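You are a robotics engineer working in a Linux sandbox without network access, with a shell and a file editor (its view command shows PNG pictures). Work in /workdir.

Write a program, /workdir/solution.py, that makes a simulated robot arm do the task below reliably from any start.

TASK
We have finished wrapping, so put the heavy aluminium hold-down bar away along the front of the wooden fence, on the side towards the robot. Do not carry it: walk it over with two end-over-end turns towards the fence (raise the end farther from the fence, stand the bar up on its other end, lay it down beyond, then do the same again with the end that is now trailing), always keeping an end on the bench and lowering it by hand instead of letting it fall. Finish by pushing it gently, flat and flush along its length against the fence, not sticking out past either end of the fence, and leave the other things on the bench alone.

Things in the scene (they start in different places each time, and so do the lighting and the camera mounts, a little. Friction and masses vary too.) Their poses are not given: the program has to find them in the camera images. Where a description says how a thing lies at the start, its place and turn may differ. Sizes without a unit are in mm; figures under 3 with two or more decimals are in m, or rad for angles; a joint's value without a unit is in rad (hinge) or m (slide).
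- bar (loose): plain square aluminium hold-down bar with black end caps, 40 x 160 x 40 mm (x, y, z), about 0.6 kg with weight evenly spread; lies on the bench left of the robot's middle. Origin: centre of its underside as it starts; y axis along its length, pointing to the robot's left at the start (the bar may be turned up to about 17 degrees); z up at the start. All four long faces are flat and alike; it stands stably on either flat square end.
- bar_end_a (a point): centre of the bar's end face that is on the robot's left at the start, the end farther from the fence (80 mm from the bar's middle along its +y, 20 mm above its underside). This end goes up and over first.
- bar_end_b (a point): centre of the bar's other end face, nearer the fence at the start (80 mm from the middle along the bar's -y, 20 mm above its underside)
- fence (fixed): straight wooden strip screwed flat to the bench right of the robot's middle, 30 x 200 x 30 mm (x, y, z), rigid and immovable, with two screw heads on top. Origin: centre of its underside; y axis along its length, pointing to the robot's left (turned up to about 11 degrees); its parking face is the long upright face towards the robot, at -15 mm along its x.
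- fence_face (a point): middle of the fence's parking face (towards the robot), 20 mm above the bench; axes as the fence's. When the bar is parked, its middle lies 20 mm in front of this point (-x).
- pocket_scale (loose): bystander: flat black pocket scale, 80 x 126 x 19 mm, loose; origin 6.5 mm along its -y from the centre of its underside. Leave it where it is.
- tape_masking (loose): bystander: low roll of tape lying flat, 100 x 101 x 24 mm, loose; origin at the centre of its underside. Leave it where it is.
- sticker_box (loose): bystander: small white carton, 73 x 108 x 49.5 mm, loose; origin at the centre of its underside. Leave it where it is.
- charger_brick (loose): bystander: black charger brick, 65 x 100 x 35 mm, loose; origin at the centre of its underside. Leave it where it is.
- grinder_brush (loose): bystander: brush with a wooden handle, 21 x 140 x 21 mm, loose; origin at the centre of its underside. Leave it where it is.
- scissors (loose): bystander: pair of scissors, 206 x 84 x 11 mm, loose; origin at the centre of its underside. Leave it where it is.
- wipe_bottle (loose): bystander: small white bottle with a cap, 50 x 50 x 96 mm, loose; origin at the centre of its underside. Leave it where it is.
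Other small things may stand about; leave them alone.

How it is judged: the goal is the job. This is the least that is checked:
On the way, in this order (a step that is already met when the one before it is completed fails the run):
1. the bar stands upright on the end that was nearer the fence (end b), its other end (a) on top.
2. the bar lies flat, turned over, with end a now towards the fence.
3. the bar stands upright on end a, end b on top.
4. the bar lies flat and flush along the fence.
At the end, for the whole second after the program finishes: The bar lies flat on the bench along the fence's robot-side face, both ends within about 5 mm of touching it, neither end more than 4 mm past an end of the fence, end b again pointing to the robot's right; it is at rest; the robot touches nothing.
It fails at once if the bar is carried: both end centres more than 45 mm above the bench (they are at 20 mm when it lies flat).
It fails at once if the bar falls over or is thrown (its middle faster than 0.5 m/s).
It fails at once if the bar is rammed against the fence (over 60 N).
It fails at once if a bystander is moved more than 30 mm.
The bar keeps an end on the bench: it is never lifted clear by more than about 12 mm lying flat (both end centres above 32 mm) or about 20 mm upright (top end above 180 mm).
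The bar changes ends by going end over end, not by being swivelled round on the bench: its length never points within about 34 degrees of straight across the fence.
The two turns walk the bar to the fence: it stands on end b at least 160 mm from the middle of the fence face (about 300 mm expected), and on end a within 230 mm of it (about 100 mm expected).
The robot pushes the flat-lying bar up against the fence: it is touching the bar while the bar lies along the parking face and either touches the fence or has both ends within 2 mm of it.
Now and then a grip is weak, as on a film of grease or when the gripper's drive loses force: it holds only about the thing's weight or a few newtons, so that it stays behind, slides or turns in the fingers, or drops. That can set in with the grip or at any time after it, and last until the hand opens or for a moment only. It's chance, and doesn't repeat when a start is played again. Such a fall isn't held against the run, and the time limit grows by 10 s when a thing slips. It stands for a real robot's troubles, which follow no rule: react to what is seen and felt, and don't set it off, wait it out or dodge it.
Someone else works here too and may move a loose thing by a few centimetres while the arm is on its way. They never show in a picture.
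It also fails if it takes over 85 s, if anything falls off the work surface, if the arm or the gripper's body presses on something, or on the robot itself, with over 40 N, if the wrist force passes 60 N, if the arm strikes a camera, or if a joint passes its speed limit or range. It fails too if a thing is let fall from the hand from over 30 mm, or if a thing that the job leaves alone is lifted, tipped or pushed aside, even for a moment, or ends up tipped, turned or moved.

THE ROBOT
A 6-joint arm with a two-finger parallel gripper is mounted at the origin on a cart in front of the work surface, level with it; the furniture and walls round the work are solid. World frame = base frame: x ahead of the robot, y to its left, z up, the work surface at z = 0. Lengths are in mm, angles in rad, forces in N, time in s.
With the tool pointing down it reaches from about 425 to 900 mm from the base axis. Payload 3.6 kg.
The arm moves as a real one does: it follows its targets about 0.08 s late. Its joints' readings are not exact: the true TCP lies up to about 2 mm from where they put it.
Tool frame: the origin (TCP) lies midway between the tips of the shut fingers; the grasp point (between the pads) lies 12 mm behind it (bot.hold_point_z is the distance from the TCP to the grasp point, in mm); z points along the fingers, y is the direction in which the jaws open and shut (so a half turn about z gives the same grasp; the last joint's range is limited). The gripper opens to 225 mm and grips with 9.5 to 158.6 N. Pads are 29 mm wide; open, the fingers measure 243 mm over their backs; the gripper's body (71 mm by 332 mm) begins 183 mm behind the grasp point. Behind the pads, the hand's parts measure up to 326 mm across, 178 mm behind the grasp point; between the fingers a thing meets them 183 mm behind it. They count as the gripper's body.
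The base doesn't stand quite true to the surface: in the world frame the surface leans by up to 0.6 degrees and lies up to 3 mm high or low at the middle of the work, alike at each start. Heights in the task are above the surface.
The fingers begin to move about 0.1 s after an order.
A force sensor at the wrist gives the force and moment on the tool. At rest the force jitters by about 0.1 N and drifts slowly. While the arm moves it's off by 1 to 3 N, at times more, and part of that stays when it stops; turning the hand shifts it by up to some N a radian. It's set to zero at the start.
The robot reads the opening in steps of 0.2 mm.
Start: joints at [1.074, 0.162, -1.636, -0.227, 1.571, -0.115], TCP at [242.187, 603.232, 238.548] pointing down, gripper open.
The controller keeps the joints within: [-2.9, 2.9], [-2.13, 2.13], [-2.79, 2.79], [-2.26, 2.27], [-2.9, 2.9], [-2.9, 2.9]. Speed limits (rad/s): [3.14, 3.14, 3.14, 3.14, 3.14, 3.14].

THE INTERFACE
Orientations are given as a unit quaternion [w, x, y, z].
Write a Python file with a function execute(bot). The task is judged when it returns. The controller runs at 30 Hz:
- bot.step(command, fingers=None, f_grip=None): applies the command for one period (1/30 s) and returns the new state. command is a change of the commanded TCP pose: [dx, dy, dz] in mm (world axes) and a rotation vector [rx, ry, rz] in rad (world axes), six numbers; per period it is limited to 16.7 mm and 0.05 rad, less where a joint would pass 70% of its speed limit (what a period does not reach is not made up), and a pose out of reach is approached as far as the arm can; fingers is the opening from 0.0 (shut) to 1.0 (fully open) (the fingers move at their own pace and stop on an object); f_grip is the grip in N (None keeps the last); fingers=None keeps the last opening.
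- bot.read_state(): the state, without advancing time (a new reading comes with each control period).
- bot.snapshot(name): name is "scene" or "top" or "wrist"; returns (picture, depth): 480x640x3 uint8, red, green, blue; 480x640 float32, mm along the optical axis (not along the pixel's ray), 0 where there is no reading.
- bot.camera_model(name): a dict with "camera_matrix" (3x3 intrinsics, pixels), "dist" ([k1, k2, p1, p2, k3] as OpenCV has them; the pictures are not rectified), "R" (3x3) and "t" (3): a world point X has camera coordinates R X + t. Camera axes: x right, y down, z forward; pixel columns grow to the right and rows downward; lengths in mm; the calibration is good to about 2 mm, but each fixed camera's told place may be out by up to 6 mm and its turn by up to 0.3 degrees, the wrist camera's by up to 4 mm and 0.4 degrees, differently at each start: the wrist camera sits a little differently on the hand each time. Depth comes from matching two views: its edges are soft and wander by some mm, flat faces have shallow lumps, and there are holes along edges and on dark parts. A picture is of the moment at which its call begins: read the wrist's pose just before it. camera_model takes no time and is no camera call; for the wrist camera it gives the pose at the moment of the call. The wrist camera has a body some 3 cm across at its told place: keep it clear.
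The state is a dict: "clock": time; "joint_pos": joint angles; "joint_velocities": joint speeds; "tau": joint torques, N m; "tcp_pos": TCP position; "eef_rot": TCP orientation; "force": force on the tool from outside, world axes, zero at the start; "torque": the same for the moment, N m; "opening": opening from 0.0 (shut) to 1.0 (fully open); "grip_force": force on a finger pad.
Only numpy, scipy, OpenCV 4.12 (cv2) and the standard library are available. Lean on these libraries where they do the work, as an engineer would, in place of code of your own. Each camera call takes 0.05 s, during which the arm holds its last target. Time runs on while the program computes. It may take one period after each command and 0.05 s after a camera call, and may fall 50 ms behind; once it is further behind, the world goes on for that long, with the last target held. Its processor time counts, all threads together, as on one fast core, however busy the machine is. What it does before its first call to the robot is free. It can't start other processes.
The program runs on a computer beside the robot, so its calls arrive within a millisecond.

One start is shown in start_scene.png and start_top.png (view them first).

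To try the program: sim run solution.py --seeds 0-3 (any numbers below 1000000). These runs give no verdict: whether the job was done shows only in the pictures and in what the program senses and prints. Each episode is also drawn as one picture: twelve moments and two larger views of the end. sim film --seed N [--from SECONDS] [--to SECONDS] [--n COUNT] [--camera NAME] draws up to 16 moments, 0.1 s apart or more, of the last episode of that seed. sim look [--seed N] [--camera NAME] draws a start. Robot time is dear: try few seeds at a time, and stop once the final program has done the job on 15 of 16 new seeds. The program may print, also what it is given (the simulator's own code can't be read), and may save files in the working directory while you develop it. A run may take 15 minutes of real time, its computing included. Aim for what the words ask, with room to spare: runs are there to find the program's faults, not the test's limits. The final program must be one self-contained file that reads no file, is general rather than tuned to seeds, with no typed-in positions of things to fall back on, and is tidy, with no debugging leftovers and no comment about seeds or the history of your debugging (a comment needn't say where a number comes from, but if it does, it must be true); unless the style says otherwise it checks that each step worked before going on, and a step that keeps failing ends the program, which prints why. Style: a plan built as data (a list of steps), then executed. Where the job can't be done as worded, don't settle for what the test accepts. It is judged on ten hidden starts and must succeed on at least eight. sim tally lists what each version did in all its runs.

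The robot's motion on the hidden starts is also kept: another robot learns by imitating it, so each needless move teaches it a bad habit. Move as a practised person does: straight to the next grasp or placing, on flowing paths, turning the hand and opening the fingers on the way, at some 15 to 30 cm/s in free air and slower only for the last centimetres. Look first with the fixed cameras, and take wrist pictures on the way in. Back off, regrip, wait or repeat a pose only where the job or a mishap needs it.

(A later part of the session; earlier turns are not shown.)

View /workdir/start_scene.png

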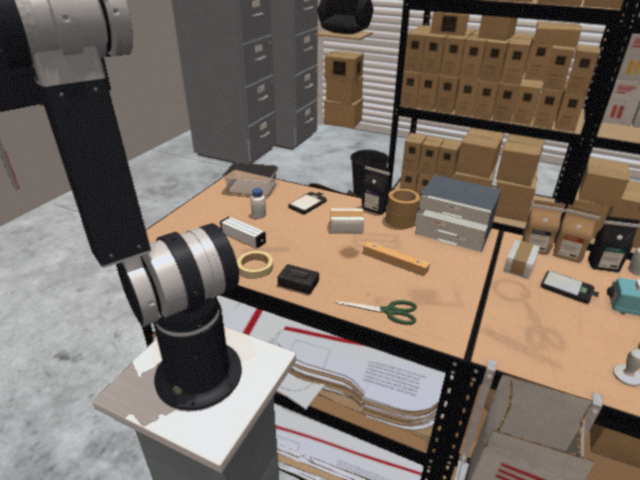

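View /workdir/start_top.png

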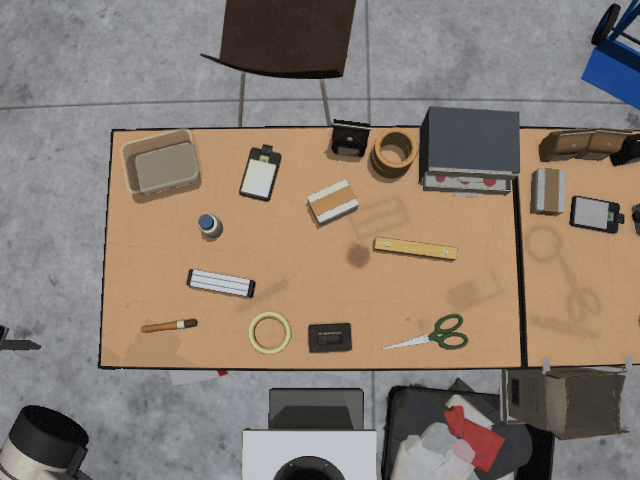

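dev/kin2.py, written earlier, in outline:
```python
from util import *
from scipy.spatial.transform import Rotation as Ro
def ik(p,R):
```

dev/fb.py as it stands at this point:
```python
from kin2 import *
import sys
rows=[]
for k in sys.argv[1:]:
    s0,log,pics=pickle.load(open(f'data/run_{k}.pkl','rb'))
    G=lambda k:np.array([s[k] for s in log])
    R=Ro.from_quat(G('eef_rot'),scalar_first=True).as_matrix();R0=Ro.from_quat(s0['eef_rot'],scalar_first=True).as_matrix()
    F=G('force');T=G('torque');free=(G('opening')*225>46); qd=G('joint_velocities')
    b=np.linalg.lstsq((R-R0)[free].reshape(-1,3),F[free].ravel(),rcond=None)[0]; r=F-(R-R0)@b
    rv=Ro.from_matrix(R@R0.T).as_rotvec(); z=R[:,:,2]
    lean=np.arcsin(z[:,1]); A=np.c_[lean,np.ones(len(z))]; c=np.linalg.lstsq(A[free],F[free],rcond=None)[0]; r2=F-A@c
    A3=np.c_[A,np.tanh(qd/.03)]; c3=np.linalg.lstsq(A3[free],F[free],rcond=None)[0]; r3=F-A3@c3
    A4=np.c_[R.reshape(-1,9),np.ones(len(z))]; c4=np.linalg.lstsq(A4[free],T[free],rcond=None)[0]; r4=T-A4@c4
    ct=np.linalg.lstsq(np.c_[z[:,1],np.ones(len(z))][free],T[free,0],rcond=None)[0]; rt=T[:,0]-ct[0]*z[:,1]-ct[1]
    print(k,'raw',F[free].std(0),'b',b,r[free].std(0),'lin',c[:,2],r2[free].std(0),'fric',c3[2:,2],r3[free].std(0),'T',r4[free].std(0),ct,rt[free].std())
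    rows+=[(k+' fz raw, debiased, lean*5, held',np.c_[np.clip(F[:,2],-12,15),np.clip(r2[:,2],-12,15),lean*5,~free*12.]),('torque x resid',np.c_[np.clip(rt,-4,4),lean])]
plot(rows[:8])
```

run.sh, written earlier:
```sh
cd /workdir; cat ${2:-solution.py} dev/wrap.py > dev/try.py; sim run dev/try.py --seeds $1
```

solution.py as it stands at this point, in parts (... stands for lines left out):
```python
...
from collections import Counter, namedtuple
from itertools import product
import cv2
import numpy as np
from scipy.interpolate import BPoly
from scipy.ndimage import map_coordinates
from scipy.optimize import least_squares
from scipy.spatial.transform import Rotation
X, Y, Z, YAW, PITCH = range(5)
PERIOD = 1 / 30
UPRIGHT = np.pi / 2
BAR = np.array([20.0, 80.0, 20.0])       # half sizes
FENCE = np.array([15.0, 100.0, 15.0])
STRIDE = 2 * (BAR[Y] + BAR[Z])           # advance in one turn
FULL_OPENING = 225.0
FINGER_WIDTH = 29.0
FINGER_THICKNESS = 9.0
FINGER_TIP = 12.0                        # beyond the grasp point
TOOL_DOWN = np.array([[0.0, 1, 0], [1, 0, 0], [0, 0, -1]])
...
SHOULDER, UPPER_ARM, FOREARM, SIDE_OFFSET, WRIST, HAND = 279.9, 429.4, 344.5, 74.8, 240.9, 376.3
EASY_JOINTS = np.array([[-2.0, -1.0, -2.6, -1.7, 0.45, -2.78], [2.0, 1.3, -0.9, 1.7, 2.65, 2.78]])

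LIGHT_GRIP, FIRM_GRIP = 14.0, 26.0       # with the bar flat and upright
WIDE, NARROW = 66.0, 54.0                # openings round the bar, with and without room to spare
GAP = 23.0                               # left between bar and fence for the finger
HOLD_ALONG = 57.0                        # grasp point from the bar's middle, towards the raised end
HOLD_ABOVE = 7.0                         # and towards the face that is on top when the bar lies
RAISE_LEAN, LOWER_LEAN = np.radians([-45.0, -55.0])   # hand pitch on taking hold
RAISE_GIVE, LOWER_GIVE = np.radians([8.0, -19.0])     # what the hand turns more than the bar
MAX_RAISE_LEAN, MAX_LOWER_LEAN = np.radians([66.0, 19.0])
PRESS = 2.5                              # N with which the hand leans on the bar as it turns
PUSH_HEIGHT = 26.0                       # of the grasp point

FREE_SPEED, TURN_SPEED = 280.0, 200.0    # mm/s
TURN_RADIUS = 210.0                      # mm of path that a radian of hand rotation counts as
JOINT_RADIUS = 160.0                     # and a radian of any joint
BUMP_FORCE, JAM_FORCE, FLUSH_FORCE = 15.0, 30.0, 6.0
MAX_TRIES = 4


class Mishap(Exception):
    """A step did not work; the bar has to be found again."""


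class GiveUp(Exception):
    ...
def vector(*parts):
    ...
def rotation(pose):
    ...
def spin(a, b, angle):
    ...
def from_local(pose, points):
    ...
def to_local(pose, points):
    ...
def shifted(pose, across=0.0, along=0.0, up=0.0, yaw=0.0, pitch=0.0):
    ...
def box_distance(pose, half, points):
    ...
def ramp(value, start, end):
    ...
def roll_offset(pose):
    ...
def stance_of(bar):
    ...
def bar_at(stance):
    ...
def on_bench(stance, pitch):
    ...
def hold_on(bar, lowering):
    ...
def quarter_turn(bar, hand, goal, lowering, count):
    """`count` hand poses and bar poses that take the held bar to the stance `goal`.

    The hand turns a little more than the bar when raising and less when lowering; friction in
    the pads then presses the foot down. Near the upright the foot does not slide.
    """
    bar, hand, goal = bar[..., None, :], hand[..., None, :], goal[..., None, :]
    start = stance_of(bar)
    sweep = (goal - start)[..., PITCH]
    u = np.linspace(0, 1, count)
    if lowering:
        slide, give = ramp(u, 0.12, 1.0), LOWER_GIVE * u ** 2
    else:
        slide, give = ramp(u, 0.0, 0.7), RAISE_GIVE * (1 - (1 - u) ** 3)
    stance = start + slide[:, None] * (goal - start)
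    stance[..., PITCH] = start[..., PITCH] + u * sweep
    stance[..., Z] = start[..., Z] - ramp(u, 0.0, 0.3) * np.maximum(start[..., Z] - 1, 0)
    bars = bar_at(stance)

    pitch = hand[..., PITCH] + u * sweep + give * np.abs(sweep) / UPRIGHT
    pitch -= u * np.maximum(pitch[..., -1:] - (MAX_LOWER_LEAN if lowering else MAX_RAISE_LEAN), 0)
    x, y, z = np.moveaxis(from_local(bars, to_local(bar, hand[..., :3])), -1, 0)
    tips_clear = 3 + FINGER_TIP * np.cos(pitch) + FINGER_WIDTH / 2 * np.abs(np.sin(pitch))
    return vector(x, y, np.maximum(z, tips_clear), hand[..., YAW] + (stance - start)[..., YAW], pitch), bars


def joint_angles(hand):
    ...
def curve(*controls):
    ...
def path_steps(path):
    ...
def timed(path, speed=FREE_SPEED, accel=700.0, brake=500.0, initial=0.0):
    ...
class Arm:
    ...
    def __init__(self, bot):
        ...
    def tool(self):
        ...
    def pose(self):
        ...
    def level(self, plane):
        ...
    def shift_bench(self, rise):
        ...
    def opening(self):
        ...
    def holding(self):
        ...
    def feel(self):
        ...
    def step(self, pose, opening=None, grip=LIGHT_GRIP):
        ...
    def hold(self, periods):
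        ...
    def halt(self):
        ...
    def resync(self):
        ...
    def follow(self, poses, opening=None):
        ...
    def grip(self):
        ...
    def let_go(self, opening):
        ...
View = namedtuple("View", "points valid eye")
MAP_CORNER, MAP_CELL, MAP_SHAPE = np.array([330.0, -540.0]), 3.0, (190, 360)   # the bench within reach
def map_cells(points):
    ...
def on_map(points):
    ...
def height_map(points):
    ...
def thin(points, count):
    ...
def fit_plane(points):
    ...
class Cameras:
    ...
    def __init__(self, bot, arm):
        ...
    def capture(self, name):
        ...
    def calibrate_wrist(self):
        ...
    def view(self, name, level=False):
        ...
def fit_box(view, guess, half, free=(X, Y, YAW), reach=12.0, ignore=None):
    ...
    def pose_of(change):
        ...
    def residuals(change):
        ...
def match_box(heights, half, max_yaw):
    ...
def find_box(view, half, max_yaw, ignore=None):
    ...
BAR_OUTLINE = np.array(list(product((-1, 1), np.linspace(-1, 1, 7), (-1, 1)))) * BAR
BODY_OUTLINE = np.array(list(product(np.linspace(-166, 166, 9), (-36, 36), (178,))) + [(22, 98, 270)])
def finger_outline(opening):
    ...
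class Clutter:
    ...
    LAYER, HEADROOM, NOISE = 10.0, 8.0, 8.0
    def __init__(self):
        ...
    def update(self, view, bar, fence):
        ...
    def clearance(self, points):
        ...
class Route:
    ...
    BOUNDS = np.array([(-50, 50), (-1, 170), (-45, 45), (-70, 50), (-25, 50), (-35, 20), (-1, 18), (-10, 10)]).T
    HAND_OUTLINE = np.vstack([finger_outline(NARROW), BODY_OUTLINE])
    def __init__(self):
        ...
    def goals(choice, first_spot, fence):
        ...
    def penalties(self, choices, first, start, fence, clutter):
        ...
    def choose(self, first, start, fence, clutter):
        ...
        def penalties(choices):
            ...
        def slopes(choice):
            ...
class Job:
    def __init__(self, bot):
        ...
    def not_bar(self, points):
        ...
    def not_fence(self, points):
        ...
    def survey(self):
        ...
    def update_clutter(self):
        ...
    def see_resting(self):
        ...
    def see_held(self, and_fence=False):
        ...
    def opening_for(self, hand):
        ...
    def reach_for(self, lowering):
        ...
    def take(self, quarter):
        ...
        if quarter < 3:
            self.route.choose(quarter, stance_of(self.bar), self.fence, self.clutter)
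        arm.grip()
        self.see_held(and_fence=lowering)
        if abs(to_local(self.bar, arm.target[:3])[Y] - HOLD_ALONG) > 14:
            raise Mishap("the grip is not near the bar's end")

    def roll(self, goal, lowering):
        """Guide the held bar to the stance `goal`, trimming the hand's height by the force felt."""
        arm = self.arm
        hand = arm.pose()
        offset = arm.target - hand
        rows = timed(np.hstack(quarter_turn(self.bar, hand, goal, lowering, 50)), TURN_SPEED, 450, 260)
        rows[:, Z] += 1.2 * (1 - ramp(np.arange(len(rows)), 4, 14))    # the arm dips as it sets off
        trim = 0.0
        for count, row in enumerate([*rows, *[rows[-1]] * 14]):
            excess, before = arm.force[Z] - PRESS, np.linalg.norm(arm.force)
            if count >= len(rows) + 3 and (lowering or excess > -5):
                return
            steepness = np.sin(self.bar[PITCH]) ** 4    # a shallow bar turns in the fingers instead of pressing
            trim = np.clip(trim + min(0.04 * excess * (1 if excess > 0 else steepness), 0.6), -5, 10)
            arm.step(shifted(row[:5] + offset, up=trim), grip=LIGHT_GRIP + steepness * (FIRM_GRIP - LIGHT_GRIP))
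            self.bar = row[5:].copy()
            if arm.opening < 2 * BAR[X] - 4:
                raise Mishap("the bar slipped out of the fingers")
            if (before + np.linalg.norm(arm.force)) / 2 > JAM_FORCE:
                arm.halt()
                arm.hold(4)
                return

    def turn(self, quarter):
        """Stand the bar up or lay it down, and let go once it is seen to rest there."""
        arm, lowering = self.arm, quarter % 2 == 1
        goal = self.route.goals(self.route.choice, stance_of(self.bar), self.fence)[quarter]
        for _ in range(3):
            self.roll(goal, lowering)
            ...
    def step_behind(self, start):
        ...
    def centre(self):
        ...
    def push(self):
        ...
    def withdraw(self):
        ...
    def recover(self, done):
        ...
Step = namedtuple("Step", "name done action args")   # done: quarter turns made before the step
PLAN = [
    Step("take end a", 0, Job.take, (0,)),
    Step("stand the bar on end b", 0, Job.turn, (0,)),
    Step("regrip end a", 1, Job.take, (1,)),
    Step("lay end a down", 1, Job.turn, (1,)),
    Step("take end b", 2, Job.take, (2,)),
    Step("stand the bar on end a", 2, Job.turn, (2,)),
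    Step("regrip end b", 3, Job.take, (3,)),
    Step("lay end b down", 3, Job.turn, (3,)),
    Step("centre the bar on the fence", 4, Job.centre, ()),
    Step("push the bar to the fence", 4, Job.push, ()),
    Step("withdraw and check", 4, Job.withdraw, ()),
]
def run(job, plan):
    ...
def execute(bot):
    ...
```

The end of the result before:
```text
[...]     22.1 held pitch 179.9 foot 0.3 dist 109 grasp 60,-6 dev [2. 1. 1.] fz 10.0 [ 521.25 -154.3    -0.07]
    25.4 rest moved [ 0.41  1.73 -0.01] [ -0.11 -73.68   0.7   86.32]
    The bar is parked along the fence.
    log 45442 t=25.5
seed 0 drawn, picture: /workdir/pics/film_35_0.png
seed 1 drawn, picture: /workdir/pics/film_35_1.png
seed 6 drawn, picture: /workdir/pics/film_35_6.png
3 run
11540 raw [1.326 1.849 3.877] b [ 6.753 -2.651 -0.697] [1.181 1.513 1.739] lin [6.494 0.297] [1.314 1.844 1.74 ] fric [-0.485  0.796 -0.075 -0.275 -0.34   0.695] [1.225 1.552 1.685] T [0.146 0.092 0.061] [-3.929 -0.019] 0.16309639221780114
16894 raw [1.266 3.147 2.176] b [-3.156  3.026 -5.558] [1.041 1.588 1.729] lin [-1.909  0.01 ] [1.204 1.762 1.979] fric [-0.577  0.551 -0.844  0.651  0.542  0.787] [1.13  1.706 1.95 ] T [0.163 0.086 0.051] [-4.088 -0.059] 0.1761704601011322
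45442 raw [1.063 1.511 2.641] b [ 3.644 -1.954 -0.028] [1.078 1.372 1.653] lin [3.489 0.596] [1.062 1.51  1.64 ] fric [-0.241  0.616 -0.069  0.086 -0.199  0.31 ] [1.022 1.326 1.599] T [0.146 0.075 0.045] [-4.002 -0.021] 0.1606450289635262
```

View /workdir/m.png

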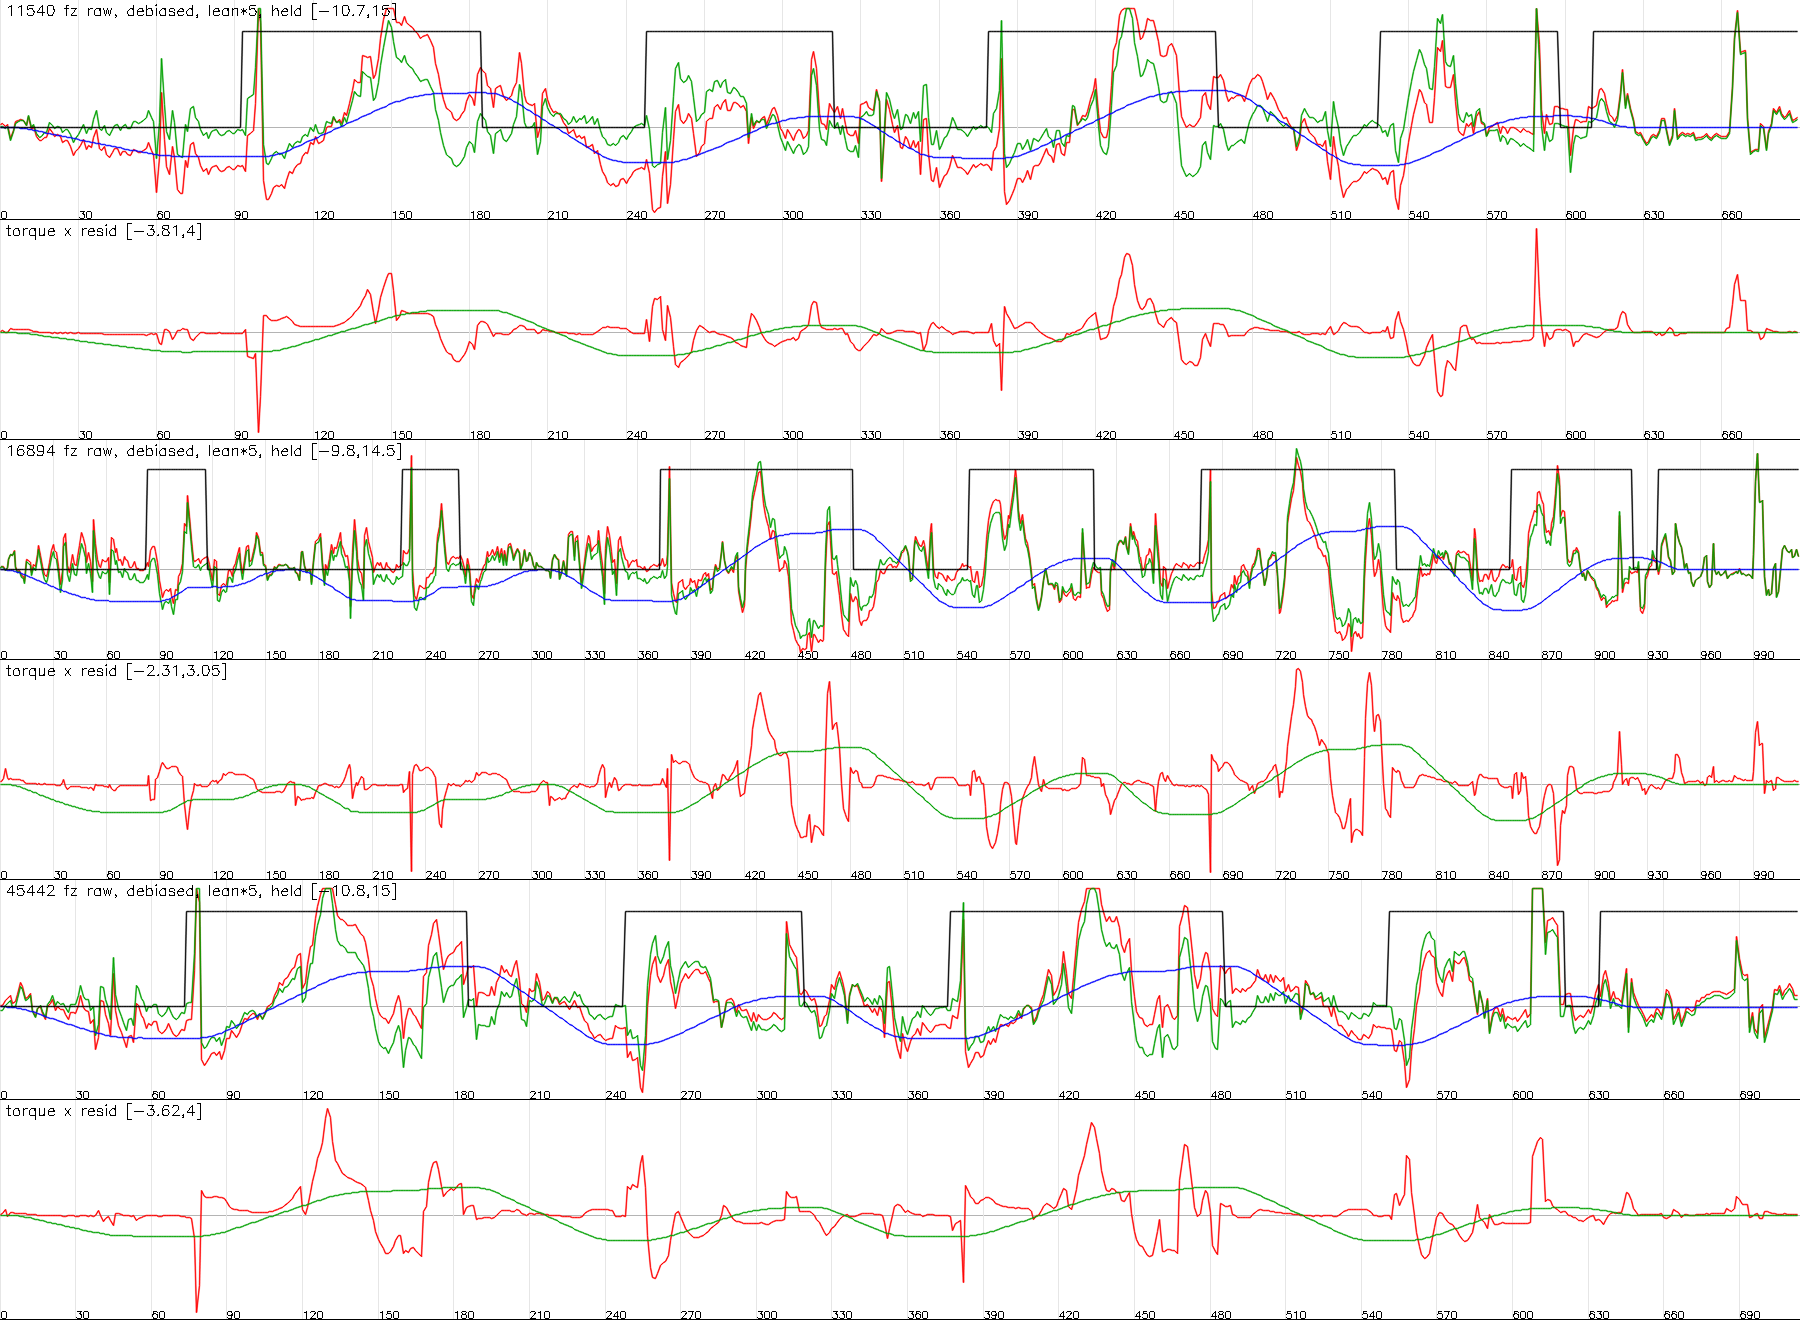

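```bash
cd /workdir; cat > dev/tr.py <<'E'
import sys; sys.path.insert(0,'/workdir')
from kin2 import *
import solution as S
np.set_printoptions(precision=1)
s0,log,pics=pickle.load(open(f'data/run_{sys.argv[1]}.pkl','rb'))
G=lambda k:np.array([s[k] for s in log])
p=s0['tcp_pos'].copy();R=Ro.from_quat(s0['eef_rot'],scalar_first=True);C=[];M=[]
def pose(p,R): e=(R*Ro.from_matrix(S.TOOL_DOWN)).as_euler('ZYX',degrees=True); return np.r_[p-11.5*R.as_matrix()[:,2],e[[0,2]]]
for s in log:
    p=p+s['cmd'][:3];R=Ro.from_rotvec(s['cmd'][3:])*R;C.append(pose(p,R));M.append(pose(s['tcp_pos'],Ro.from_quat(s['eef_rot'],scalar_first=True)))
C=np.array(C);M=np.array(M);a,b,c=map(int,sys.argv[2:5])
for i in range(a,b,c):
    e=M[i,:3]-[np.interp(M[i,4],np.maximum.accumulate(C[a:b,4]),C[a:b,k]) for k in range(3)]
    print(i,'%.2f'%log[i]['clock'],M[i],'err',e,'F',log[i]['force'],'open %.1f grip %.1f'%(log[i]['opening']*225,log[i]['grip_force']))
E
python3 dev/tr.py 16894 78 112 1; python3 dev/tr.py 45442 74 156 2
```

```text
78 3.01 [546.5 236.4  25.7  15.9 -45.1] err [0.2 4.2 4.4] F [0.4 5.6 0.1] open 65.9 grip 0.0
79 3.04 [546.6 235.5  24.2  15.9 -45.1] err [0.3 3.3 2.9] F [ 0.9  5.  -0.1] open 65.9 grip 0.0
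80 3.08 [546.6 234.7  23.   15.9 -45.1] err [0.3 2.5 1.7] F [ 0.8  5.2 -0.1] open 65.9 grip 0.0
81 3.11 [546.6 234.   22.   15.9 -45.2] err [0.3 1.8 0.8] F [ 1.1  5.1 -0.1] open 65.9 grip 0.0
82 3.14 [546.6 233.6  21.4  15.9 -45.2] err [0.3 1.4 0.2] F [0.9 5.5 0.2] open 65.9 grip 0.0
83 3.40 [546.6 232.8  20.6  15.9 -45.2] err [ 0.3  0.6 -0.3] F [0.9 6.1 0.8] open 45.9 grip 0.0
84 3.43 [546.6 232.7  20.6  15.9 -45.2] err [ 0.3  0.5 -0.3] F [1.4 6.2 0.3] open 41.5 grip 1.1
85 3.47 [546.6 232.7  20.6  15.9 -45.2] err [ 0.3  0.5 -0.3] F [0.  6.  2.3] open 39.9 grip 14.7
86 3.50 [546.6 232.8  20.6  15.9 -45.2] err [ 0.3  0.5 -0.3] F [-0.2  6.5  2.8] open 39.9 grip 14.0
87 3.58 [546.6 232.8  20.6  15.9 -45.2] err [ 0.3  0.6 -0.3] F [-0.4  6.3  2.8] open 39.9 grip 14.0
88 3.62 [546.7 232.7  20.6  15.9 -45.2] err [ 0.4  0.5 -0.2] F [3.8 8.8 2.2] open 39.9 grip 14.1
89 3.65 [546.5 232.   20.3  15.9 -45.2] err [ 0.2 -0.2 -0.5] F [0.7 8.8 0.9] open 39.9 grip 14.0
90 3.68 [546.5 231.   20.2  16.  -45.2] err [ 0.2 -1.2 -1. ] F [ 1.1  8.  -1.3] open 39.9 grip 14.0
91 3.72 [546.2 230.3  20.2  16.  -44.9] err [-0.1 -1.8 -1.5] F [ 1.6  7.2 -2.6] open 39.9 grip 14.0
92 3.75 [545.8 230.   20.6  16.  -44.4] err [-0.5 -2.  -2. ] F [ 2.3  7.1 -3.4] open 39.9 grip 14.0
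93 3.78 [545.6 229.8  21.6  15.9 -43.7] err [-0.8 -1.9 -2.3] F [ 1.3  7.5 -2.6] open 39.9 grip 14.0
94 3.82 [545.7 229.6  23.   15.9 -43. ] err [-0.8 -1.8 -2.4] F [ 1.7  6.9 -2.4] open 39.9 grip 14.0
95 3.85 [545.8 229.2  24.6  15.9 -42.1] err [-0.8 -1.8 -2.3] F [ 1.4  7.4 -2.6] open 39.9 grip 14.0
96 3.88 [546.  228.8  26.5  15.9 -41. ] err [-0.7 -1.8 -2.3] F [ 0.9  6.7 -2.3] open 39.9 grip 14.0
97 3.92 [546.1 228.2  28.6  15.9 -39.9] err [-0.7 -1.8 -2.2] F [ 0.4  7.6 -3.1] open 39.9 grip 14.0
98 3.95 [546.2 227.6  31.   15.9 -38.6] err [-0.6 -1.8 -2.2] F [ 0.3  6.7 -4. ] open 39.9 grip 14.0
99 3.98 [546.3 226.9  33.5  15.9 -37.1] err [-0.6 -1.8 -2.1] F [ 1.1  7.8 -2.3] open 39.9 grip 14.0
100 4.02 [546.4 226.   36.3  15.9 -35.6] err [-0.6 -1.8 -2.2] F [ 1.1  7.3 -2.4] open 39.9 grip 14.0
101 4.05 [546.5 225.1  39.4  15.9 -33.9] err [-0.6 -1.8 -2.2] F [ 1.7  7.5 -0.8] open 39.9 grip 14.0
102 4.08 [546.7 224.   42.7  15.9 -32.1] err [-0.5 -1.8 -2.1] F [ 1.5  5.7 -0.3] open 39.7 grip 14.0
103 4.12 [546.9 222.7  46.1  15.9 -30.3] err [-0.4 -1.9 -2. ] F [2.3 5.2 0.8] open 39.2 grip 13.8
104 4.15 [547.1 221.4  49.6  15.9 -28.5] err [-0.2 -1.9 -1.8] F [2.3 4.9 5.5] open 34.9 grip 1.8
105 4.18 [547.5 220.   53.2  15.9 -26.8] err [ 0.1 -1.9 -1.5] F [ 1.  -3.7  5.2] open 25.8 grip 0.0
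106 4.22 [548.5 219.1  56.4  15.9 -25.6] err [ 1.1 -2.  -0.5] F [ 4.  -3.9  8.8] open 16.9 grip 0.0
107 4.25 [549.2 218.5  58.1  15.8 -25.1] err [ 1.8 -2.1  0.3] F [ 3.6 -0.1  6.4] open 8.7 grip 0.0
108 4.28 [549.1 218.2  58.4  15.8 -24.9] err [ 1.6 -2.3  0.2] F [2.3 2.7 3.6] open 10.0 grip 0.0
109 4.32 [548.5 218.1  58.   15.8 -24.8] err [ 1.  -2.3 -0.4] F [1.7 3.1 1.2] open 13.2 grip 0.0
110 4.35 [548.  218.3  57.6  15.8 -24.7] err [ 0.5 -2.  -0.9] F [0.6 4.7 1. ] open 17.1 grip 0.0
111 4.38 [547.7 218.5  57.4  15.8 -24.7] err [ 0.3 -1.8 -1.2] F [0.9 4.6 1.1] open 21.2 grip 0.0
74 3.41 [484.2 306.1  21.3  -4.9 -45.5] err [ 0.4  0.5 -0.5] F [-2.1 -1.8 -1.7] open 40.2 grip 13.9
76 3.52 [484.2 306.1  21.3  -4.9 -45.5] err [ 0.4  0.5 -0.5] F [-2.  -2.  -1.6] open 40.2 grip 13.9
78 3.59 [484.4 305.8  21.1  -4.9 -45.5] err [ 0.5  0.2 -0.7] F [-1.5  4.6 17.5] open 40.2 grip 13.9
80 3.66 [484.5 304.5  21.2  -4.7 -45.2] err [ 0.7 -1.1 -1.3] F [-0.1  0.3 -6.6] open 39.9 grip 13.9
82 3.73 [483.5 302.7  22.3  -4.7 -44.4] err [-0.3 -2.6 -2.6] F [-0.9 -0.9 -7. ] open 39.9 grip 13.9
84 3.79 [483.2 301.8  24.9  -4.7 -42.9] err [-0.5 -2.8 -3.3] F [-0.7  0.9 -5.9] open 39.9 grip 14.0
86 3.86 [483.2 300.9  28.6  -4.8 -40.7] err [-0.5 -2.7 -3.3] F [-0.6  1.3 -6.2] open 39.9 grip 14.0
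88 3.92 [483.1 299.5  33.4  -4.8 -38. ] err [-0.5 -2.7 -3.3] F [-0.3  1.5 -6.6] open 39.9 grip 14.0
90 3.99 [483.1 297.7  39.3  -4.8 -34.8] err [-0.4 -2.7 -3.2] F [-1.8  1.5 -4.1] open 39.9 grip 14.0
92 4.06 [483.3 295.3  46.1  -4.9 -31.2] err [-0.3 -2.7 -3. ] F [-2.6  0.  -3. ] open 39.9 grip 14.0
94 4.12 [483.3 292.4  52.9  -4.9 -27.6] err [-0.3 -2.8 -2.9] F [-2.8 -0.3 -3.9] open 39.9 grip 14.1
96 4.19 [483.3 289.2  59.6  -4.9 -24. ] err [-0.3 -2.9 -2.9] F [-1.   1.7 -2.2] open 39.9 grip 14.2
98 4.26 [483.4 285.6  66.1  -4.9 -20.4] err [-0.4 -3.  -3. ] F [-2.3  0.8 -1.7] open 39.9 grip 14.3
100 4.33 [483.4 281.7  72.4  -5.  -16.8] err [-0.4 -3.1 -3.1] F [-2.4  1.5 -0.9] open 39.9 grip 14.5
102 4.39 [483.4 277.4  78.6  -5.  -13.2] err [-0.5 -3.2 -3.2] F [-2.1  2.1 -1.6] open 39.9 grip 14.7
104 4.46 [483.4 272.8  84.5  -5.   -9.6] err [-0.5 -3.2 -3.3] F [-2.2  2.3 -1.5] open 39.9 grip 15.1
106 4.53 [483.4 267.8  90.2  -5.   -5.9] err [-0.6 -3.2 -3.4] F [-3.1  0.6  0.1] open 39.9 grip 15.5
108 4.59 [483.4 262.4  95.7  -5.   -2.3] err [-0.6 -3.2 -3.4] F [-2.5  0.9  0.6] open 39.9 grip 16.0
110 4.66 [483.3 256.7 100.9  -5.    1.3] err [-0.6 -3.1 -3.5] F [-2.8  1.1  2.2] open 39.9 grip 16.6
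112 4.72 [483.2 250.6 105.8  -5.    5. ] err [-0.6 -3.  -3.6] F [-2.1  2.5  2.7] open 39.9 grip 17.3
114 4.79 [483.  244.3 110.4  -5.    8.6] err [-0.6 -2.8 -3.6] F [-0.9  2.   3.7] open 39.9 grip 18.1
116 4.86 [482.8 237.5 114.8  -5.   12.2] err [-0.6 -2.6 -3.5] F [-1.5  2.6  4.9] open 39.9 grip 19.0
118 4.92 [482.5 230.5 118.8  -5.   15.9] err [-0.5 -2.3 -3.4] F [-0.7  3.3  6.4] open 39.9 grip 19.9
120 4.99 [482.5 222.9 122.6  -5.   19.5] err [-0.  -2.2 -3. ] F [-3.4  1.3  2.3] open 39.9 grip 20.8
122 5.06 [483.4 214.4 126.5  -5.   23.1] err [ 1.5 -2.9 -2.2] F [-1.5  0.9  5.3] open 39.9 grip 21.8
124 5.12 [482.9 206.6 129.4  -5.   26.8] err [ 1.7 -2.3 -1.7] F [-1.6  1.   7.7] open 39.9 grip 22.7
126 5.19 [482.4 198.6 132.   -5.   30.5] err [ 2.  -1.6 -1.3] F [-4.5  1.8 12.7] open 39.9 grip 23.6
128 5.26 [481.8 190.5 134.   -5.   34. ] err [ 2.1 -1.3 -1. ] F [-3.7  0.7 16.3] open 39.9 grip 24.3
130 5.33 [480.  183.8 135.1  -4.9  37.5] err [ 1.1  0.4 -1.4] F [ 3.2  0.8 20.5] open 39.9 grip 24.9
132 5.39 [478.5 177.1 136.2  -4.9  40.4] err [ 0.1  0.6 -1.7] F [ 4.  -1.8 16. ] open 39.9 grip 25.3
134 5.46 [476.8 170.6 137.   -4.9  42.7] err [-1.1 -0.3 -2. ] F [ 1.4 -1.  11.5] open 39.9 grip 25.6
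136 5.53 [475.7 165.4 137.3  -4.9  44.8] err [-1.7 -0.4 -2.2] F [ 1.3 -0.7 11. ] open 39.9 grip 25.7
138 5.59 [475.1 161.  137.5  -4.9  46.6] err [-1.9 -0.5 -2.3] F [ 1.5 -1.6 10.3] open 39.9 grip 25.9
140 5.66 [474.7 157.3 137.5  -4.9  48.1] err [-2.  -0.4 -2.3] F [ 1.3 -1.5 10.3] open 39.9 grip 25.9
142 5.72 [474.3 154.4 137.4  -4.9  49.3] err [-2.2 -0.4 -2.4] F [ 0.6 -1.7  9.8] open 39.9 grip 26.0
144 5.79 [473.9 152.2 137.3  -4.9  50.3] err [-2.4 -0.3 -2.5] F [-0.2 -2.6  8.9] open 39.9 grip 26.0
146 5.86 [473.5 150.5 137.2  -4.9  51. ] err [-2.6 -0.3 -2.7] F [-0.  -1.7  6. ] open 39.9 grip 26.0
148 5.92 [473.1 149.6 137.2  -4.8  51.4] err [-3.  -0.2 -2.8] F [-0.6 -0.9  2.5] open 39.9 grip 26.0
150 5.99 [473.  149.2 137.2  -4.8  51.6] err [-3.  -0.1 -2.8] F [-1.   0.1 -0.6] open 39.9 grip 26.0
152 6.06 [473.2 149.1 137.2  -4.8  51.6] err [-2.8 -0.1 -2.8] F [-1.6  0.3 -1.5] open 39.9 grip 26.0
154 6.12 [473.5 149.2 137.2  -4.8  51.7] err [-2.5  0.1 -2.7] F [-1.4 -0.2 -2.1] open 39.9 grip 26.0
```

```bash
cd /workdir; python3 - <<'E'
s=open('solution.py').read()
def rep(a,b):
    global s
    assert s.count(a)==1,a
    s=s.replace(a,b)
a=s.index("    def roll(self"); b=s.index("            self.bar = row[5:].copy()")
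s=s[:a]+'''    def roll(self, goal, lowering):
        """Guide the held bar to the stance `goal`, with its foot resting lightly on the bench.

        The hand's height is corrected by `trim` for the force felt and, while raising, by `sag`
        for how far the arm runs below its path.
        """
        arm = self.arm
        hand = arm.pose()
        offset = arm.target - hand
        path = np.hstack(quarter_turn(self.bar, hand, goal, lowering, 50))
        rows = timed(path, TURN_SPEED, 450, 260)
        trim, sag = 0.0, 0.0 if lowering else 1.2    # the arm dips as it sets off upwards
        for count, row in enumerate([*rows, *[rows[-1]] * 14]):
            excess, before = arm.force[Z] - PRESS, np.linalg.norm(arm.force)
            if count >= len(rows) + 3 and (lowering or excess > -5):
                return
            steepness = np.sin(self.bar[PITCH]) ** 4    # a shallow bar turns in the fingers instead of pressing
            trim = np.clip(trim + min(0.04 * excess * (1 if excess > 0 else steepness), 0.6), -5, 10)
            if not lowering:
                hand = arm.pose()
                wanted = np.interp(hand[PITCH], np.maximum.accumulate(path[:, PITCH]), path[:, Z]) + trim
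                sag = np.clip(sag + (0.2 - 0.12 * steepness) * (wanted - hand[Z]), -5, 5)
            arm.step(shifted(row[:5] + offset, up=trim + sag), grip=LIGHT_GRIP + steepness * (FIRM_GRIP - LIGHT_GRIP))
'''+s[b:]
rep("MAX_TRIES = 4","MAX_TRIES = 5")
rep("np.radians([8.0, -19.0])","np.radians([7.0, -19.0])")
rep("RAISE_GIVE * (1 - (1 - u) ** 3)","RAISE_GIVE * (1 - (1 - u) ** 3) + RAISE_LAG * ramp(u, 0.6, 1.0)")
rep("MAX_RAISE_LEAN, MAX","RAISE_LAG = np.radians(2.0)              # what the bar gives beyond that, made up at the end\nMAX_RAISE_LEAN, MAX")
open('solution.py','w').write(s)
E
sh dev/run.sh 1,6,3 | grep -v -e rest -e clutter; python3 dev/fb.py 15841 16894 45442
```

View /workdir/m.png

```text
seed 1: ran (24.95 s, 0.45 s of it while the program computed)
  peaks (forces smoothed over 0.04 s; joint_speed as a share of its limit): {'wrist_N': 13.63, 'joint_speed': 0.49}
  printed:
    3.5 held pitch -0.1 foot 1.0 dist 293 grasp 58,7 dev [ 0. -0.  1.] fz -0.3 
    6.2 held pitch 87.6 foot -0.0 dist 293 grasp 58,7 dev [-1. -3. -0.] fz -1.2 
    8.6 held pitch 89.5 foot 0.1 dist 294 grasp 59,-5 dev [-0.  1.  0.] fz -1.8 [ 600.73 -212.81   -0.05]
    10.7 held pitch 179.8 foot 0.2 dist 299 grasp 59,-5 dev [1. 1. 0.] fz 2.0 
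    13.1 held pitch -0.0 foot 0.7 dist 101 grasp 58,8 dev [ 1. -0.  1.] fz 0.1 
    15.7 held pitch 88.9 foot 0.1 dist 105 grasp 57,7 dev [-2.  0. -0.] fz -2.3 
    18.1 held pitch 89.7 foot 0.3 dist 107 grasp 59,-5 dev [-0.  1.  0.] fz -1.8 [ 600.6  -214.04   -0.04]
    20.2 held pitch 179.8 foot 0.1 dist 109 grasp 59,-6 dev [1. 1. 0.] fz 1.2 [ 601.91 -213.62   -0.04]
    The bar is parked along the fence.
    log 16894 t=23.6
seed 6: ran (24.85 s, 0.65 s of it while the program computed)
  peaks (forces smoothed over 0.04 s; joint_speed as a share of its limit): {'wrist_N': 17.08, 'joint_speed': 0.48}
  printed:
    3.4 held pitch 0.7 foot -0.8 dist 300 grasp 58,7 dev [ 0. -0.  0.] fz 0.7 
    6.1 held pitch 87.7 foot 0.5 dist 301 grasp 58,6 dev [-3. -2.  2.] fz -0.7 
    8.5 held pitch 89.9 foot 0.4 dist 306 grasp 59,-3 dev [1. 4. 0.] fz -4.6 [ 518.6  -152.03   -0.07]
    10.7 held pitch 179.9 foot 0.3 dist 307 grasp 62,-3 dev [1. 3. 0.] fz 4.6 
    13.0 held pitch 0.5 foot -0.4 dist 109 grasp 57,8 dev [1. 0. 0.] fz 0.7 
    15.6 held pitch 87.0 foot 0.7 dist 103 grasp 57,7 dev [-3. -2.  2.] fz -2.2 
    18.0 held pitch 90.9 foot 0.6 dist 105 grasp 58,-7 dev [-0.  1.  1.] fz -2.1 [ 520.11 -151.84   -0.07]
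    20.1 held pitch 179.9 foot 0.3 dist 110 grasp 59,-6 dev [ 1.  2. -0.] fz -1.1 [ 521.24 -152.9    -0.07]
    The bar is parked along the fence.
    log 45442 t=23.5
seed 3: ran (25.02 s, 0.55 s of it while the program computed)
  peaks (forces smoothed over 0.04 s; joint_speed as a share of its limit): {'wrist_N': 17.21, 'joint_speed': 0.48}; upsets: ['bar was moved 25 mm at 1.5 s']
  printed:
    3.5 held pitch 0.3 foot 0.2 dist 390 grasp 58,7 dev [ 0. -0.  1.] fz 0.8 
    6.2 held pitch 91.1 foot 0.4 dist 388 grasp 58,6 dev [-2.  1.  1.] fz -0.9 
    8.6 held pitch 90.1 foot 1.0 dist 390 grasp 58,-6 dev [0. 1. 1.] fz -3.8 [ 655.61 -233.38   -0.15]
    10.8 held pitch 179.9 foot 0.5 dist 350 grasp 59,-6 dev [ 0.  1. -0.] fz -0.2 
    13.1 held pitch 0.2 foot 0.5 dist 152 grasp 57,7 dev [1. 0. 1.] fz -1.1 
    15.7 held pitch 90.6 foot 0.6 dist 147 grasp 58,7 dev [-2.  2.  0.] fz -1.8 
    18.1 held pitch 90.1 foot 0.8 dist 147 grasp 58,-8 dev [-0. -1.  1.] fz -2.0 [ 659.57 -232.26   -0.14]
    20.3 held pitch 179.9 foot 0.4 dist 110 grasp 58,-8 dev [ 0.  2. -0.] fz -2.9 [ 661.09 -230.05   -0.14]
    The bar is parked along the fence.
    log 15841 t=23.7
seed 1 drawn, picture: /workdir/pics/film_38_1.png
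seed 3 drawn, picture: /workdir/pics/film_38_3.png
seed 6 drawn, picture: /workdir/pics/film_38_6.png
3 run
15841 raw [1.087 1.628 2.003] b [ 0.869 -1.164 -1.668] [1.11  1.413 1.849] lin [1.128 0.036] [1.087 1.446 1.9  ] fric [-0.744  0.84  -0.856  0.364 -1.046  0.765] [1.059 1.259 1.829] T [0.148 0.089 0.055] [-3.945 -0.053] 0.1670317482576982
16894 raw [1.16  3.282 2.291] b [-3.05   3.17  -5.343] [0.968 1.314 1.613] lin [-2.212 -0.349] [1.15  1.519 1.936] fric [-1.125  1.    -0.933  0.358 -1.099  1.266] [1.052 1.417 1.813] T [0.135 0.078 0.047] [-4.047 -0.036] 0.14765043425848012
45442 raw [0.958 1.498 2.588] b [ 3.548 -2.061 -0.045] [0.987 1.372 1.64 ] lin [3.596 0.7  ] [0.957 1.492 1.608] fric [-2.063  0.737 -0.044  0.019 -0.54   2.113] [0.937 1.298 1.51 ] T [0.141 0.073 0.046] [-4.016 -0.029] 0.1566745083577678
```

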